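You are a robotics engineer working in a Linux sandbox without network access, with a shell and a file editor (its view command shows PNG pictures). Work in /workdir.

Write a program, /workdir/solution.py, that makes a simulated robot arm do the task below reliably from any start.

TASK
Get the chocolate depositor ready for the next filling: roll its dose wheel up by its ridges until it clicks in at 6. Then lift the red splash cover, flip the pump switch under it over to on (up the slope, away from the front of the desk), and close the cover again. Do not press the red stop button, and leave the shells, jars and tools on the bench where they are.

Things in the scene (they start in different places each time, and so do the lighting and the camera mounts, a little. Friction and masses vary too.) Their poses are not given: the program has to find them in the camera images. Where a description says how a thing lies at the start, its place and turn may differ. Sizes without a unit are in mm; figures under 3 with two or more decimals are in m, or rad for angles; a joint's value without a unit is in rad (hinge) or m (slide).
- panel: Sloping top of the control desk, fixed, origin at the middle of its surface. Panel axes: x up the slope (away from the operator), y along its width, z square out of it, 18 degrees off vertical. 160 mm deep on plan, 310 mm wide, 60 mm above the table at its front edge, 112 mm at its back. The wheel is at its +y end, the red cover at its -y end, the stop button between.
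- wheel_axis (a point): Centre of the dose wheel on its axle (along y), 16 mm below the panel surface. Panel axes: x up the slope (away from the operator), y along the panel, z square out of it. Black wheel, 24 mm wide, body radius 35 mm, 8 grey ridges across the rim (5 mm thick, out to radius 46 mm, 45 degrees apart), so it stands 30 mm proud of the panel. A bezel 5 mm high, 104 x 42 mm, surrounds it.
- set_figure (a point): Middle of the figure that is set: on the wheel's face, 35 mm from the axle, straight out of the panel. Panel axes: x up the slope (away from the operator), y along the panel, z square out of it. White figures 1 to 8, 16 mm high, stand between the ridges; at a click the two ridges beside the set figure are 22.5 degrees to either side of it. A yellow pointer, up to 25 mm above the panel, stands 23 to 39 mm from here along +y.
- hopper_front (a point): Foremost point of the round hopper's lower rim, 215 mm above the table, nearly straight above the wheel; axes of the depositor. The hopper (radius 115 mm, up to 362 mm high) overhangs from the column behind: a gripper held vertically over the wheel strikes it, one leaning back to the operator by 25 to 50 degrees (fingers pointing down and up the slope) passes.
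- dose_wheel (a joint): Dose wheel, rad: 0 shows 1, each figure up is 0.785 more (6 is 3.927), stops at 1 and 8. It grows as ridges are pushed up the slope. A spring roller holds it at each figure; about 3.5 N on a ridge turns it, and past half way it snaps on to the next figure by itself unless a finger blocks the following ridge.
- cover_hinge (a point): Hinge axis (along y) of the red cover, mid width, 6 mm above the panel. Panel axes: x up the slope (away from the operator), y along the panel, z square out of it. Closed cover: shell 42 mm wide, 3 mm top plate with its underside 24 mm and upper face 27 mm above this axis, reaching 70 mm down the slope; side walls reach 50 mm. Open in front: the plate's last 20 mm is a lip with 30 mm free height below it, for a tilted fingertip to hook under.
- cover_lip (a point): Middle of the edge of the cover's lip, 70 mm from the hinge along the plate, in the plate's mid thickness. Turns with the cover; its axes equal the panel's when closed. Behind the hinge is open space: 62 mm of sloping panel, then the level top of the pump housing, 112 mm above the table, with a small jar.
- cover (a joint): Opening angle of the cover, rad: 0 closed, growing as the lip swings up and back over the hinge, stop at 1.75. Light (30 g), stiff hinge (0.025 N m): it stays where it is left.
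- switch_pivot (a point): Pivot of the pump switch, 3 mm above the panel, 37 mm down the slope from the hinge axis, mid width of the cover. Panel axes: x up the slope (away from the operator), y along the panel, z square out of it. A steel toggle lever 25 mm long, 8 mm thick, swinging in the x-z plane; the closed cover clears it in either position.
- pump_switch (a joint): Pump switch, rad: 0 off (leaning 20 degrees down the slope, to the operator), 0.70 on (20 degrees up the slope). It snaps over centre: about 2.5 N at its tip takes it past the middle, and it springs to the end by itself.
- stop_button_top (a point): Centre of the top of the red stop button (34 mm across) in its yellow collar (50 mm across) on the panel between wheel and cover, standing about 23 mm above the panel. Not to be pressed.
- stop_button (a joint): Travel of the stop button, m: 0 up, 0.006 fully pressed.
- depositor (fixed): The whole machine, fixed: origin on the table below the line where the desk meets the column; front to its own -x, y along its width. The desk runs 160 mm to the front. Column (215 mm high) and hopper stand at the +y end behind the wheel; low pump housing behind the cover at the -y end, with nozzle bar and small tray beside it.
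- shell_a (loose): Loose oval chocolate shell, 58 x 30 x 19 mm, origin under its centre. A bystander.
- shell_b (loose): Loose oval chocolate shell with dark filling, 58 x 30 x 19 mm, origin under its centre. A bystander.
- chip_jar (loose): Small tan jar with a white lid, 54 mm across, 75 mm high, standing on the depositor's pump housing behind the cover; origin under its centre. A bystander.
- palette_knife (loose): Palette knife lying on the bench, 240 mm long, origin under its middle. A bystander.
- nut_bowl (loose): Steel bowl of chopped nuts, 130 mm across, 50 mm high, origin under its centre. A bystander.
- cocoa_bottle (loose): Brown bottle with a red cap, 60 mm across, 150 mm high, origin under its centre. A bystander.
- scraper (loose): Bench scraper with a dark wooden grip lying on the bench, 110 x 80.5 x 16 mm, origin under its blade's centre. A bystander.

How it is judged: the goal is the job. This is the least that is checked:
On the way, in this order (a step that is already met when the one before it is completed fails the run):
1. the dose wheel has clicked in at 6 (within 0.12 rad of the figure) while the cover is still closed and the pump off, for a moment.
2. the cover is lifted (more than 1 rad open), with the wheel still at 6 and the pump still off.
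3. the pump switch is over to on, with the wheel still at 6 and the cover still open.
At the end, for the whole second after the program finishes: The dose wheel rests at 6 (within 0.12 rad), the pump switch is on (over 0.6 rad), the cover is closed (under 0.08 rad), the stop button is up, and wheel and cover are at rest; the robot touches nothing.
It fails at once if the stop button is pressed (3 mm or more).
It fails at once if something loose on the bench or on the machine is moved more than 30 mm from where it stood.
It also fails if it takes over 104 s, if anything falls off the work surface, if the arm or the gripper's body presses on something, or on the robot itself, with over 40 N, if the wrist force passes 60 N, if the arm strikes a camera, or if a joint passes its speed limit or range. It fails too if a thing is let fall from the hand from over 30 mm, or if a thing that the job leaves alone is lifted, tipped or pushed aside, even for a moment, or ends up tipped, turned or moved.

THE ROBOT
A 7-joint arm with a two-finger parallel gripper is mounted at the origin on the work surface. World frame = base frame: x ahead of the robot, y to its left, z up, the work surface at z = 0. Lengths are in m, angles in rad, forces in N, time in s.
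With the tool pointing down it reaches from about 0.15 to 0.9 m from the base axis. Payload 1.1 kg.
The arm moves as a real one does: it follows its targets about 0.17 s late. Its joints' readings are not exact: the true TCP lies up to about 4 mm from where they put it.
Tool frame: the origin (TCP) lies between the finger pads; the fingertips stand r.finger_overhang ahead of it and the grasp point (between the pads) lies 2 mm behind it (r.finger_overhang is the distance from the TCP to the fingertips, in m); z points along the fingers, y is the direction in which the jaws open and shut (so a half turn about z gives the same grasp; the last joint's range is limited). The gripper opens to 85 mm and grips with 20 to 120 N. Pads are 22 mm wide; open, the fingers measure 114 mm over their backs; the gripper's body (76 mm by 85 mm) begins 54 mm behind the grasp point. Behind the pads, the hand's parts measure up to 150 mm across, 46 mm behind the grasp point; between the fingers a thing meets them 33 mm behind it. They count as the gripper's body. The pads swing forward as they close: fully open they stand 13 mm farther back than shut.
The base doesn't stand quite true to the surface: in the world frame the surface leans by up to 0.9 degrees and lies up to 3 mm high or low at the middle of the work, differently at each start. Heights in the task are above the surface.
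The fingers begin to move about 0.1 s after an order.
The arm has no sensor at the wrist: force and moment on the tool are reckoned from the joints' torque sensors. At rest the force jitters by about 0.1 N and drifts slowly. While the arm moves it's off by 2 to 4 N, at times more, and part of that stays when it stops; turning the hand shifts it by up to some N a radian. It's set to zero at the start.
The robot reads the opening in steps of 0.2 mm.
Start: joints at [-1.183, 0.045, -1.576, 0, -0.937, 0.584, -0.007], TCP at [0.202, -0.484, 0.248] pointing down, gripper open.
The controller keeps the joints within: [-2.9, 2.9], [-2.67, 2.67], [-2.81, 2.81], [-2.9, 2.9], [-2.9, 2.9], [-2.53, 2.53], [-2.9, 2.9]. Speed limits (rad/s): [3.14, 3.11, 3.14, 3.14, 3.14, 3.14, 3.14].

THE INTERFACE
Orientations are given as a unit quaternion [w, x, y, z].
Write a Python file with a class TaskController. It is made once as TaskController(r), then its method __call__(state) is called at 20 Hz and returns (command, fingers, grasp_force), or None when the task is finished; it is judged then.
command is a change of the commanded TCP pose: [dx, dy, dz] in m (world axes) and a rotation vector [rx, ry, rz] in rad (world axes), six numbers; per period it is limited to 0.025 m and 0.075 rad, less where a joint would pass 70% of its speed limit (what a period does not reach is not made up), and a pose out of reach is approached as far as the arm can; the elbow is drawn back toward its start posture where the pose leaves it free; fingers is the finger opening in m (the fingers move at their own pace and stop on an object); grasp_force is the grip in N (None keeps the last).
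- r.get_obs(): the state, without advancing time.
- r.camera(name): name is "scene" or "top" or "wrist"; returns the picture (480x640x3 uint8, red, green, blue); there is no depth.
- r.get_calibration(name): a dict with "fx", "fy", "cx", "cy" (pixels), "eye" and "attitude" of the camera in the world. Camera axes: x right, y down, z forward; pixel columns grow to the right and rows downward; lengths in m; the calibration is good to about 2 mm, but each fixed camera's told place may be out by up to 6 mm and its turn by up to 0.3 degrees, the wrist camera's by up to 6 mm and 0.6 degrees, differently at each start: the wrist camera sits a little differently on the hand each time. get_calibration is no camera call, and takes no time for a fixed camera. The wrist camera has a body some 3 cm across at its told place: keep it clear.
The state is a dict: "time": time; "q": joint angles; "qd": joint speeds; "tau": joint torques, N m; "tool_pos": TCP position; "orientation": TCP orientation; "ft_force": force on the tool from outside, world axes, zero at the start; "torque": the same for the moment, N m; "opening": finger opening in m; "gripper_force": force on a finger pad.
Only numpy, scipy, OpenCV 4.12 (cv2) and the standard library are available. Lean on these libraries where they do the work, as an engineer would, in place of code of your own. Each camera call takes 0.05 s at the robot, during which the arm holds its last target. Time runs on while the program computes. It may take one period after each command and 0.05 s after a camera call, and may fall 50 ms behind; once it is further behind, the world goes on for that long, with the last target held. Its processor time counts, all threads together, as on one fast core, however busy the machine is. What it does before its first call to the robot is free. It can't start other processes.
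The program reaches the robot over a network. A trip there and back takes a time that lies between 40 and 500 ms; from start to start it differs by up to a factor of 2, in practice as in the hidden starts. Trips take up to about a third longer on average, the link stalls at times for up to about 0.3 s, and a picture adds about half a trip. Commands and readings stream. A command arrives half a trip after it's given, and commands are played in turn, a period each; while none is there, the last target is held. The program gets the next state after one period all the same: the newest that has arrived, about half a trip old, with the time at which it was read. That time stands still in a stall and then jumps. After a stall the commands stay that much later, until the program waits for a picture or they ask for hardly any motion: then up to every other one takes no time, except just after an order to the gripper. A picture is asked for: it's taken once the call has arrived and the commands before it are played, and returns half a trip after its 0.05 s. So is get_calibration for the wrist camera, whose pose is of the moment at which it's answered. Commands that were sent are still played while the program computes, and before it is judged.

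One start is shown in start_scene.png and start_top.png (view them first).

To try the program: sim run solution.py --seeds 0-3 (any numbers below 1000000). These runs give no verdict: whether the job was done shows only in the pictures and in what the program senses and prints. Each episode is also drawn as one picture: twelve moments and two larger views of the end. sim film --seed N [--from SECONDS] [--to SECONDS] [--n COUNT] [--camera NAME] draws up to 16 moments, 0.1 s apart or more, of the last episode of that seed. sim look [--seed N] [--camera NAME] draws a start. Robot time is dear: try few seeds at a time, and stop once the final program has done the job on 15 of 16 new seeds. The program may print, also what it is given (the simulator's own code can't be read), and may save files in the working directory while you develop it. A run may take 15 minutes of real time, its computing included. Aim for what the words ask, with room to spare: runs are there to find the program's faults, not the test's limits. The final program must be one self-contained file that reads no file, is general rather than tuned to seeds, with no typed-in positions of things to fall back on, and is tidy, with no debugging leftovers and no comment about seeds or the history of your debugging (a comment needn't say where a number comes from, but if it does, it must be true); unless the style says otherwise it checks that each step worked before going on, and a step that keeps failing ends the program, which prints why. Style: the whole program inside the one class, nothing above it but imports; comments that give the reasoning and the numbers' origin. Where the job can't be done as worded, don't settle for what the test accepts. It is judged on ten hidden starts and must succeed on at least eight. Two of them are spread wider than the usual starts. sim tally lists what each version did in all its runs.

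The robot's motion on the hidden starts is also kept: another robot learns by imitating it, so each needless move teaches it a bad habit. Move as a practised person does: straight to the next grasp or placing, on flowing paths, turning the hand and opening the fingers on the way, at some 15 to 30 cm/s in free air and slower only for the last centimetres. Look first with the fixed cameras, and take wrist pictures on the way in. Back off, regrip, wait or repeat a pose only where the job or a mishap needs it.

View /workdir/start_scene.png

View /workdir/start_top.png

```bash
cd /workdir; ls -la; sim --help; sim run --help; sim look --help; sim film --help; nproc; python3 -V
```

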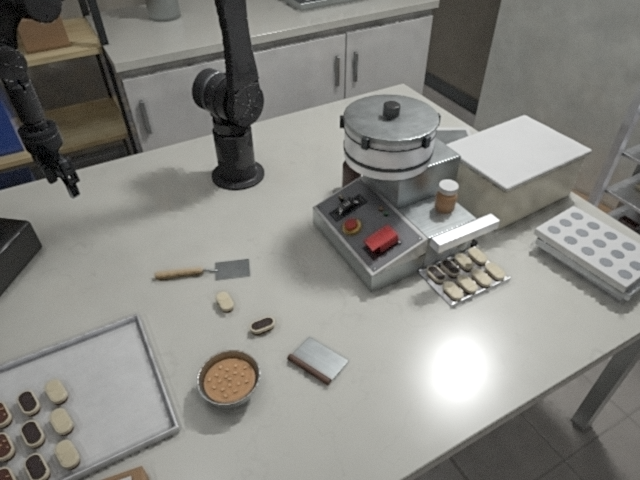

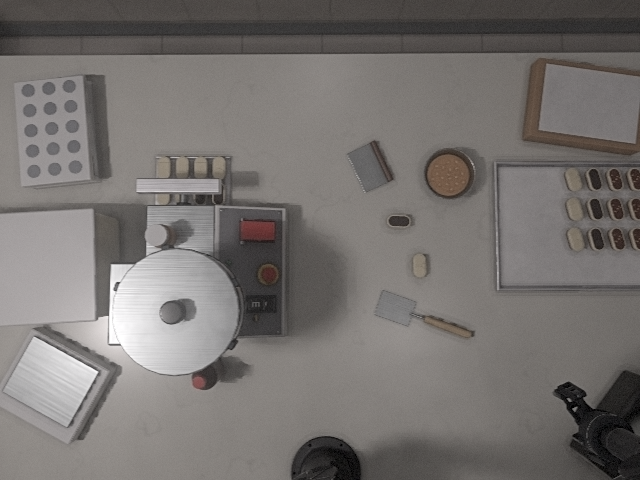

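```text
total 800
drwxr-xr-x  3 agent agent   4096 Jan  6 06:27 .
drwxr-xr-x 23 root  root    4096 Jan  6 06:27 ..
drwxr-xr-x  2 agent agent   4096 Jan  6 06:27 pics
-rw-r--r--  1 agent agent 412171 Jan  1  1970 start_scene.png
-rw-r--r--  1 agent agent 391098 Jan  1  1970 start_top.png
usage: sim [-h] {run,look,film,tally} ...

positional arguments:
  {run,look,film,tally}

options:
  -h, --help            show this help message and exit
usage: sim run [-h] [--seeds SEEDS] [--film] program

positional arguments:
  program

options:
  -h, --help     show this help message and exit
  --seeds SEEDS
  --film
usage: sim look [-h] [--seed SEED] [--camera CAMERA]

options:
  -h, --help       show this help message and exit
  --seed SEED
  --camera CAMERA
usage: sim film [-h] [--seed SEED] [--from START] [--to STOP] [--n N]
                [--camera CAMERA]

options:
  -h, --help       show this help message and exit
  --seed SEED
  --from START
  --to STOP
  --n N
  --camera CAMERA
4
Python 3.13.15
```

```bash
cd /workdir; for s in 1 2 3 4; do for c in scene top; do sim look --seed $s --camera $c; done; done; sim look --seed 1 --camera wrist; ls pics; python3 -c "import scipy,cv2,numpy;print(scipy.__version__,cv2.__version__,numpy.__version__)"; pip list 2>/dev/null
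```

```text
picture: /workdir/pics/look_1.png
picture: /workdir/pics/look_2.png
picture: /workdir/pics/look_3.png
picture: /workdir/pics/look_4.png
picture: /workdir/pics/look_5.png
picture: /workdir/pics/look_6.png
picture: /workdir/pics/look_7.png
picture: /workdir/pics/look_8.png
picture: /workdir/pics/look_9.png
look_1.png
look_2.png
look_3.png
look_4.png
look_5.png
look_6.png
look_7.png
look_8.png
look_9.png
1.16.1 4.12.0 2.3.5
```

```bash
cd /workdir; python3 -c "
import cv2,numpy as np
im=[cv2.imread(f'pics/look_{i}.png') for i in range(1,10)]
print([i.shape for i in im])
cv2.imwrite('m.png',np.vstack([np.hstack(im[i:i+2]) for i in (0,2,4,6)]))"
```

View /workdir/m.png

View /workdir/pics/look_9.png

```text
[(480, 640, 3), (480, 640, 3), (480, 640, 3), (480, 640, 3), (480, 640, 3), (480, 640, 3), (480, 640, 3), (480, 640, 3), (480, 640, 3)]
```

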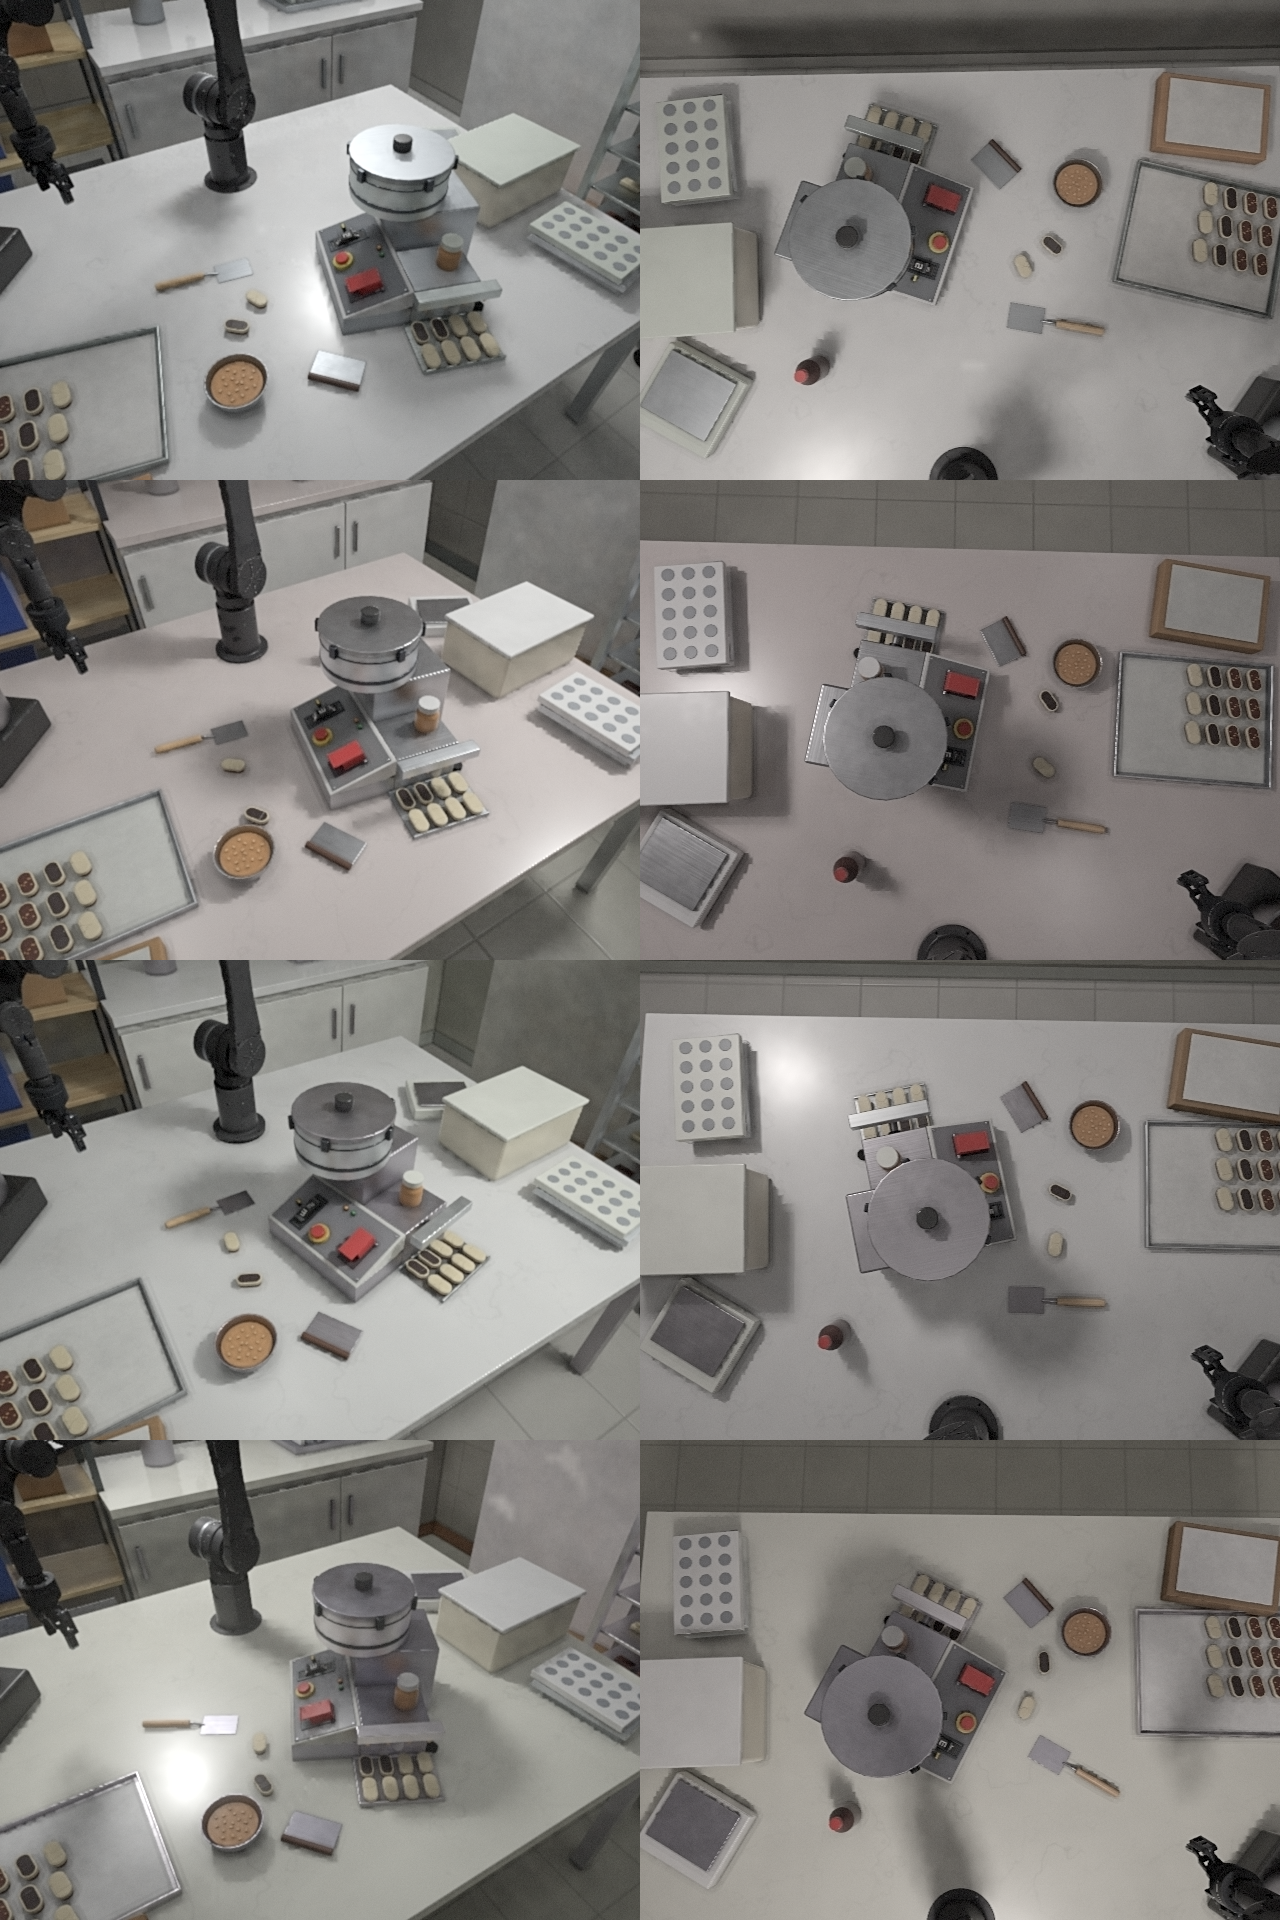

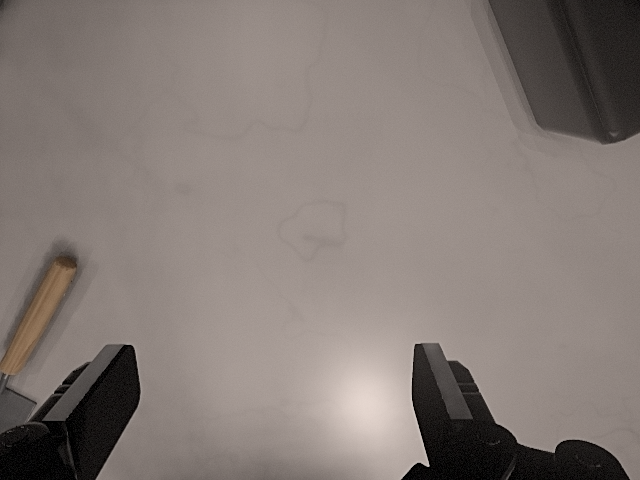

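```bash
cd /workdir; mkdir -p d; cat > probe0.py <<'E'
import numpy as np, cv2, pickle, time, os
class TaskController:
    def __init__(s,r):
        s.r=r
        print([a for a in dir(r) if not a.startswith('_')], r.finger_overhang)
    def __call__(s,st):
        r=s.r
        print(st)
        D={'st':st}
        for c in ('scene','top','wrist'):
            D[c]=(r.camera(c),r.get_calibration(c)); print(c,D[c][1],r.get_obs()['time'])
        n=len([f for f in os.listdir('d') if f.startswith('s')])
        pickle.dump(D,open(f'd/s{n}.pkl','wb'))
        return None
E
sim run probe0.py --seeds 1-2; ls d
```

```text
seed 1: ran (2.88 s)
  peaks (forces smoothed over 0.04 s; joint_speed as a share of its limit): {'wrist_N': 0.05, 'joint_speed': 0.0}
  printed:
    ['Unreachable', 'camera', 'finger_overhang', 'get_calibration', 'get_obs'] 0.017
    {'time': 0.0, 'q': array([-1.18250526e+00,  4.52030938e-02, -1.57651785e+00,  6.58457743e-05,
           -9.36932691e-01,  5.84401629e-01, -7.50289599e-03]), 'qd': array([-6.21383078e-04, -4.36815295e-05,  1.03097777e-03,  1.03582091e-03,
           -2.13455236e-04, -5.71524575e-04,  1.69453227e-04]), 'tau': array([ 2.57420335e-01, -2.94129990e+01,  2.68301840e+01, -6.17551740e-01,
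            1.53475616e+00,  1.55345611e-02,  9.80861415e-03]), 'tool_pos': array([ 0.20226308, -0.48403752,  0.24759469]), 'orientation': array([-4.37135970e-04,  8.32327189e-01, -5.54284145e-01, -5.87197058e-04]), 'ft_force': array([0., 0., 0.]), 'torque': array([ 0.00512924, -0.01173546,  0.00347205]), 'gripper_force': 0.0, 'opening': 0.085408}
    scene {'fx': 496.27847607661613, 'fy': 496.27847607661613, 'cx': 326.0051929863356, 'cy': 245.16732360178426, 'eye': array([ 1.31066363, -0.44946235,  0.90284777]), 'attitude': array([-0.35947652,  0.79683507,  0.44276759, -0.1994677 ])} 0.2917
    top {'fx': 507.8225003763239, 'fy': 507.8225003763239, 'cx': 320.91129471940087, 'cy': 240.54160086370175, 'eye': array([0.46341428, 0.00270295, 1.30068952]), 'attitude': array([ 0.03504558, -0.69908303,  0.71335048, -0.03443564])} 0.7667
    wrist {'fx': 476.23009988510944, 'fy': 476.23009988510944, 'cx': 324.39731137684487, 'cy': 243.19540876239603, 'eye': array([ 0.22262532, -0.56493464,  0.37185183]), 'attitude': array([-0.03138643, -0.19385001,  0.96771201,  0.15802066])} 1.4583
seed 2: ran (2.45 s)
  peaks (forces smoothed over 0.04 s; joint_speed as a share of its limit): {'wrist_N': 0.05, 'joint_speed': 0.0}
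  printed:
    ['Unreachable', 'camera', 'finger_overhang', 'get_calibration', 'get_obs'] 0.017
    {'time': 0.0, 'q': array([-1.18248648e+00,  4.52035947e-02, -1.57651450e+00,  8.03682366e-05,
           -9.36940950e-01,  5.84408321e-01, -7.49849091e-03]), 'qd': array([ 4.99003322e-04,  1.00726244e-04,  7.66403335e-04, -5.72760731e-04,
           -6.50811574e-04, -8.31262602e-05,  2.44803931e-04]), 'tau': array([-1.77071856e-01, -2.27715248e+01,  2.68443683e+01, -7.09200442e-01,
            1.54705403e+00,  2.80684899e-03, -1.72496228e-03]), 'tool_pos': array([ 0.20227602, -0.48402799,  0.24759543]), 'orientation': array([-4.46526538e-04,  8.32330969e-01, -5.54278462e-01, -5.88148345e-04]), 'ft_force': array([0., 0., 0.]), 'torque': array([ 0.00129178,  0.0067393 , -0.00367048]), 'gripper_force': 0.0, 'opening': 0.085408}
    scene {'fx': 496.27847607661613, 'fy': 496.27847607661613, 'cx': 326.0051929863356, 'cy': 245.16732360178426, 'eye': array([ 1.31344549, -0.43236057,  0.93277308]), 'attitude': array([-0.34092864,  0.79706017,  0.45687011, -0.19933001])} 0.225
    top {'fx': 507.8225003763239, 'fy': 507.8225003763239, 'cx': 320.91129471940087, 'cy': 240.54160086370175, 'eye': array([0.45524809, 0.0050153 , 1.30390382]), 'attitude': array([-0.03306825,  0.71144721, -0.70059484,  0.0437747 ])} 0.525
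    wrist {'fx': 476.23009988510944, 'fy': 476.23009988510944, 'cx': 324.39731137684487, 'cy': 243.19540876239603, 'eye': array([ 0.22264782, -0.56492494,  0.37184422]), 'attitude': array([-0.03138335, -0.1938553 ,  0.96771067,  0.15802301])} 1.0583
2 run
s0.pkl
s1.pkl
```

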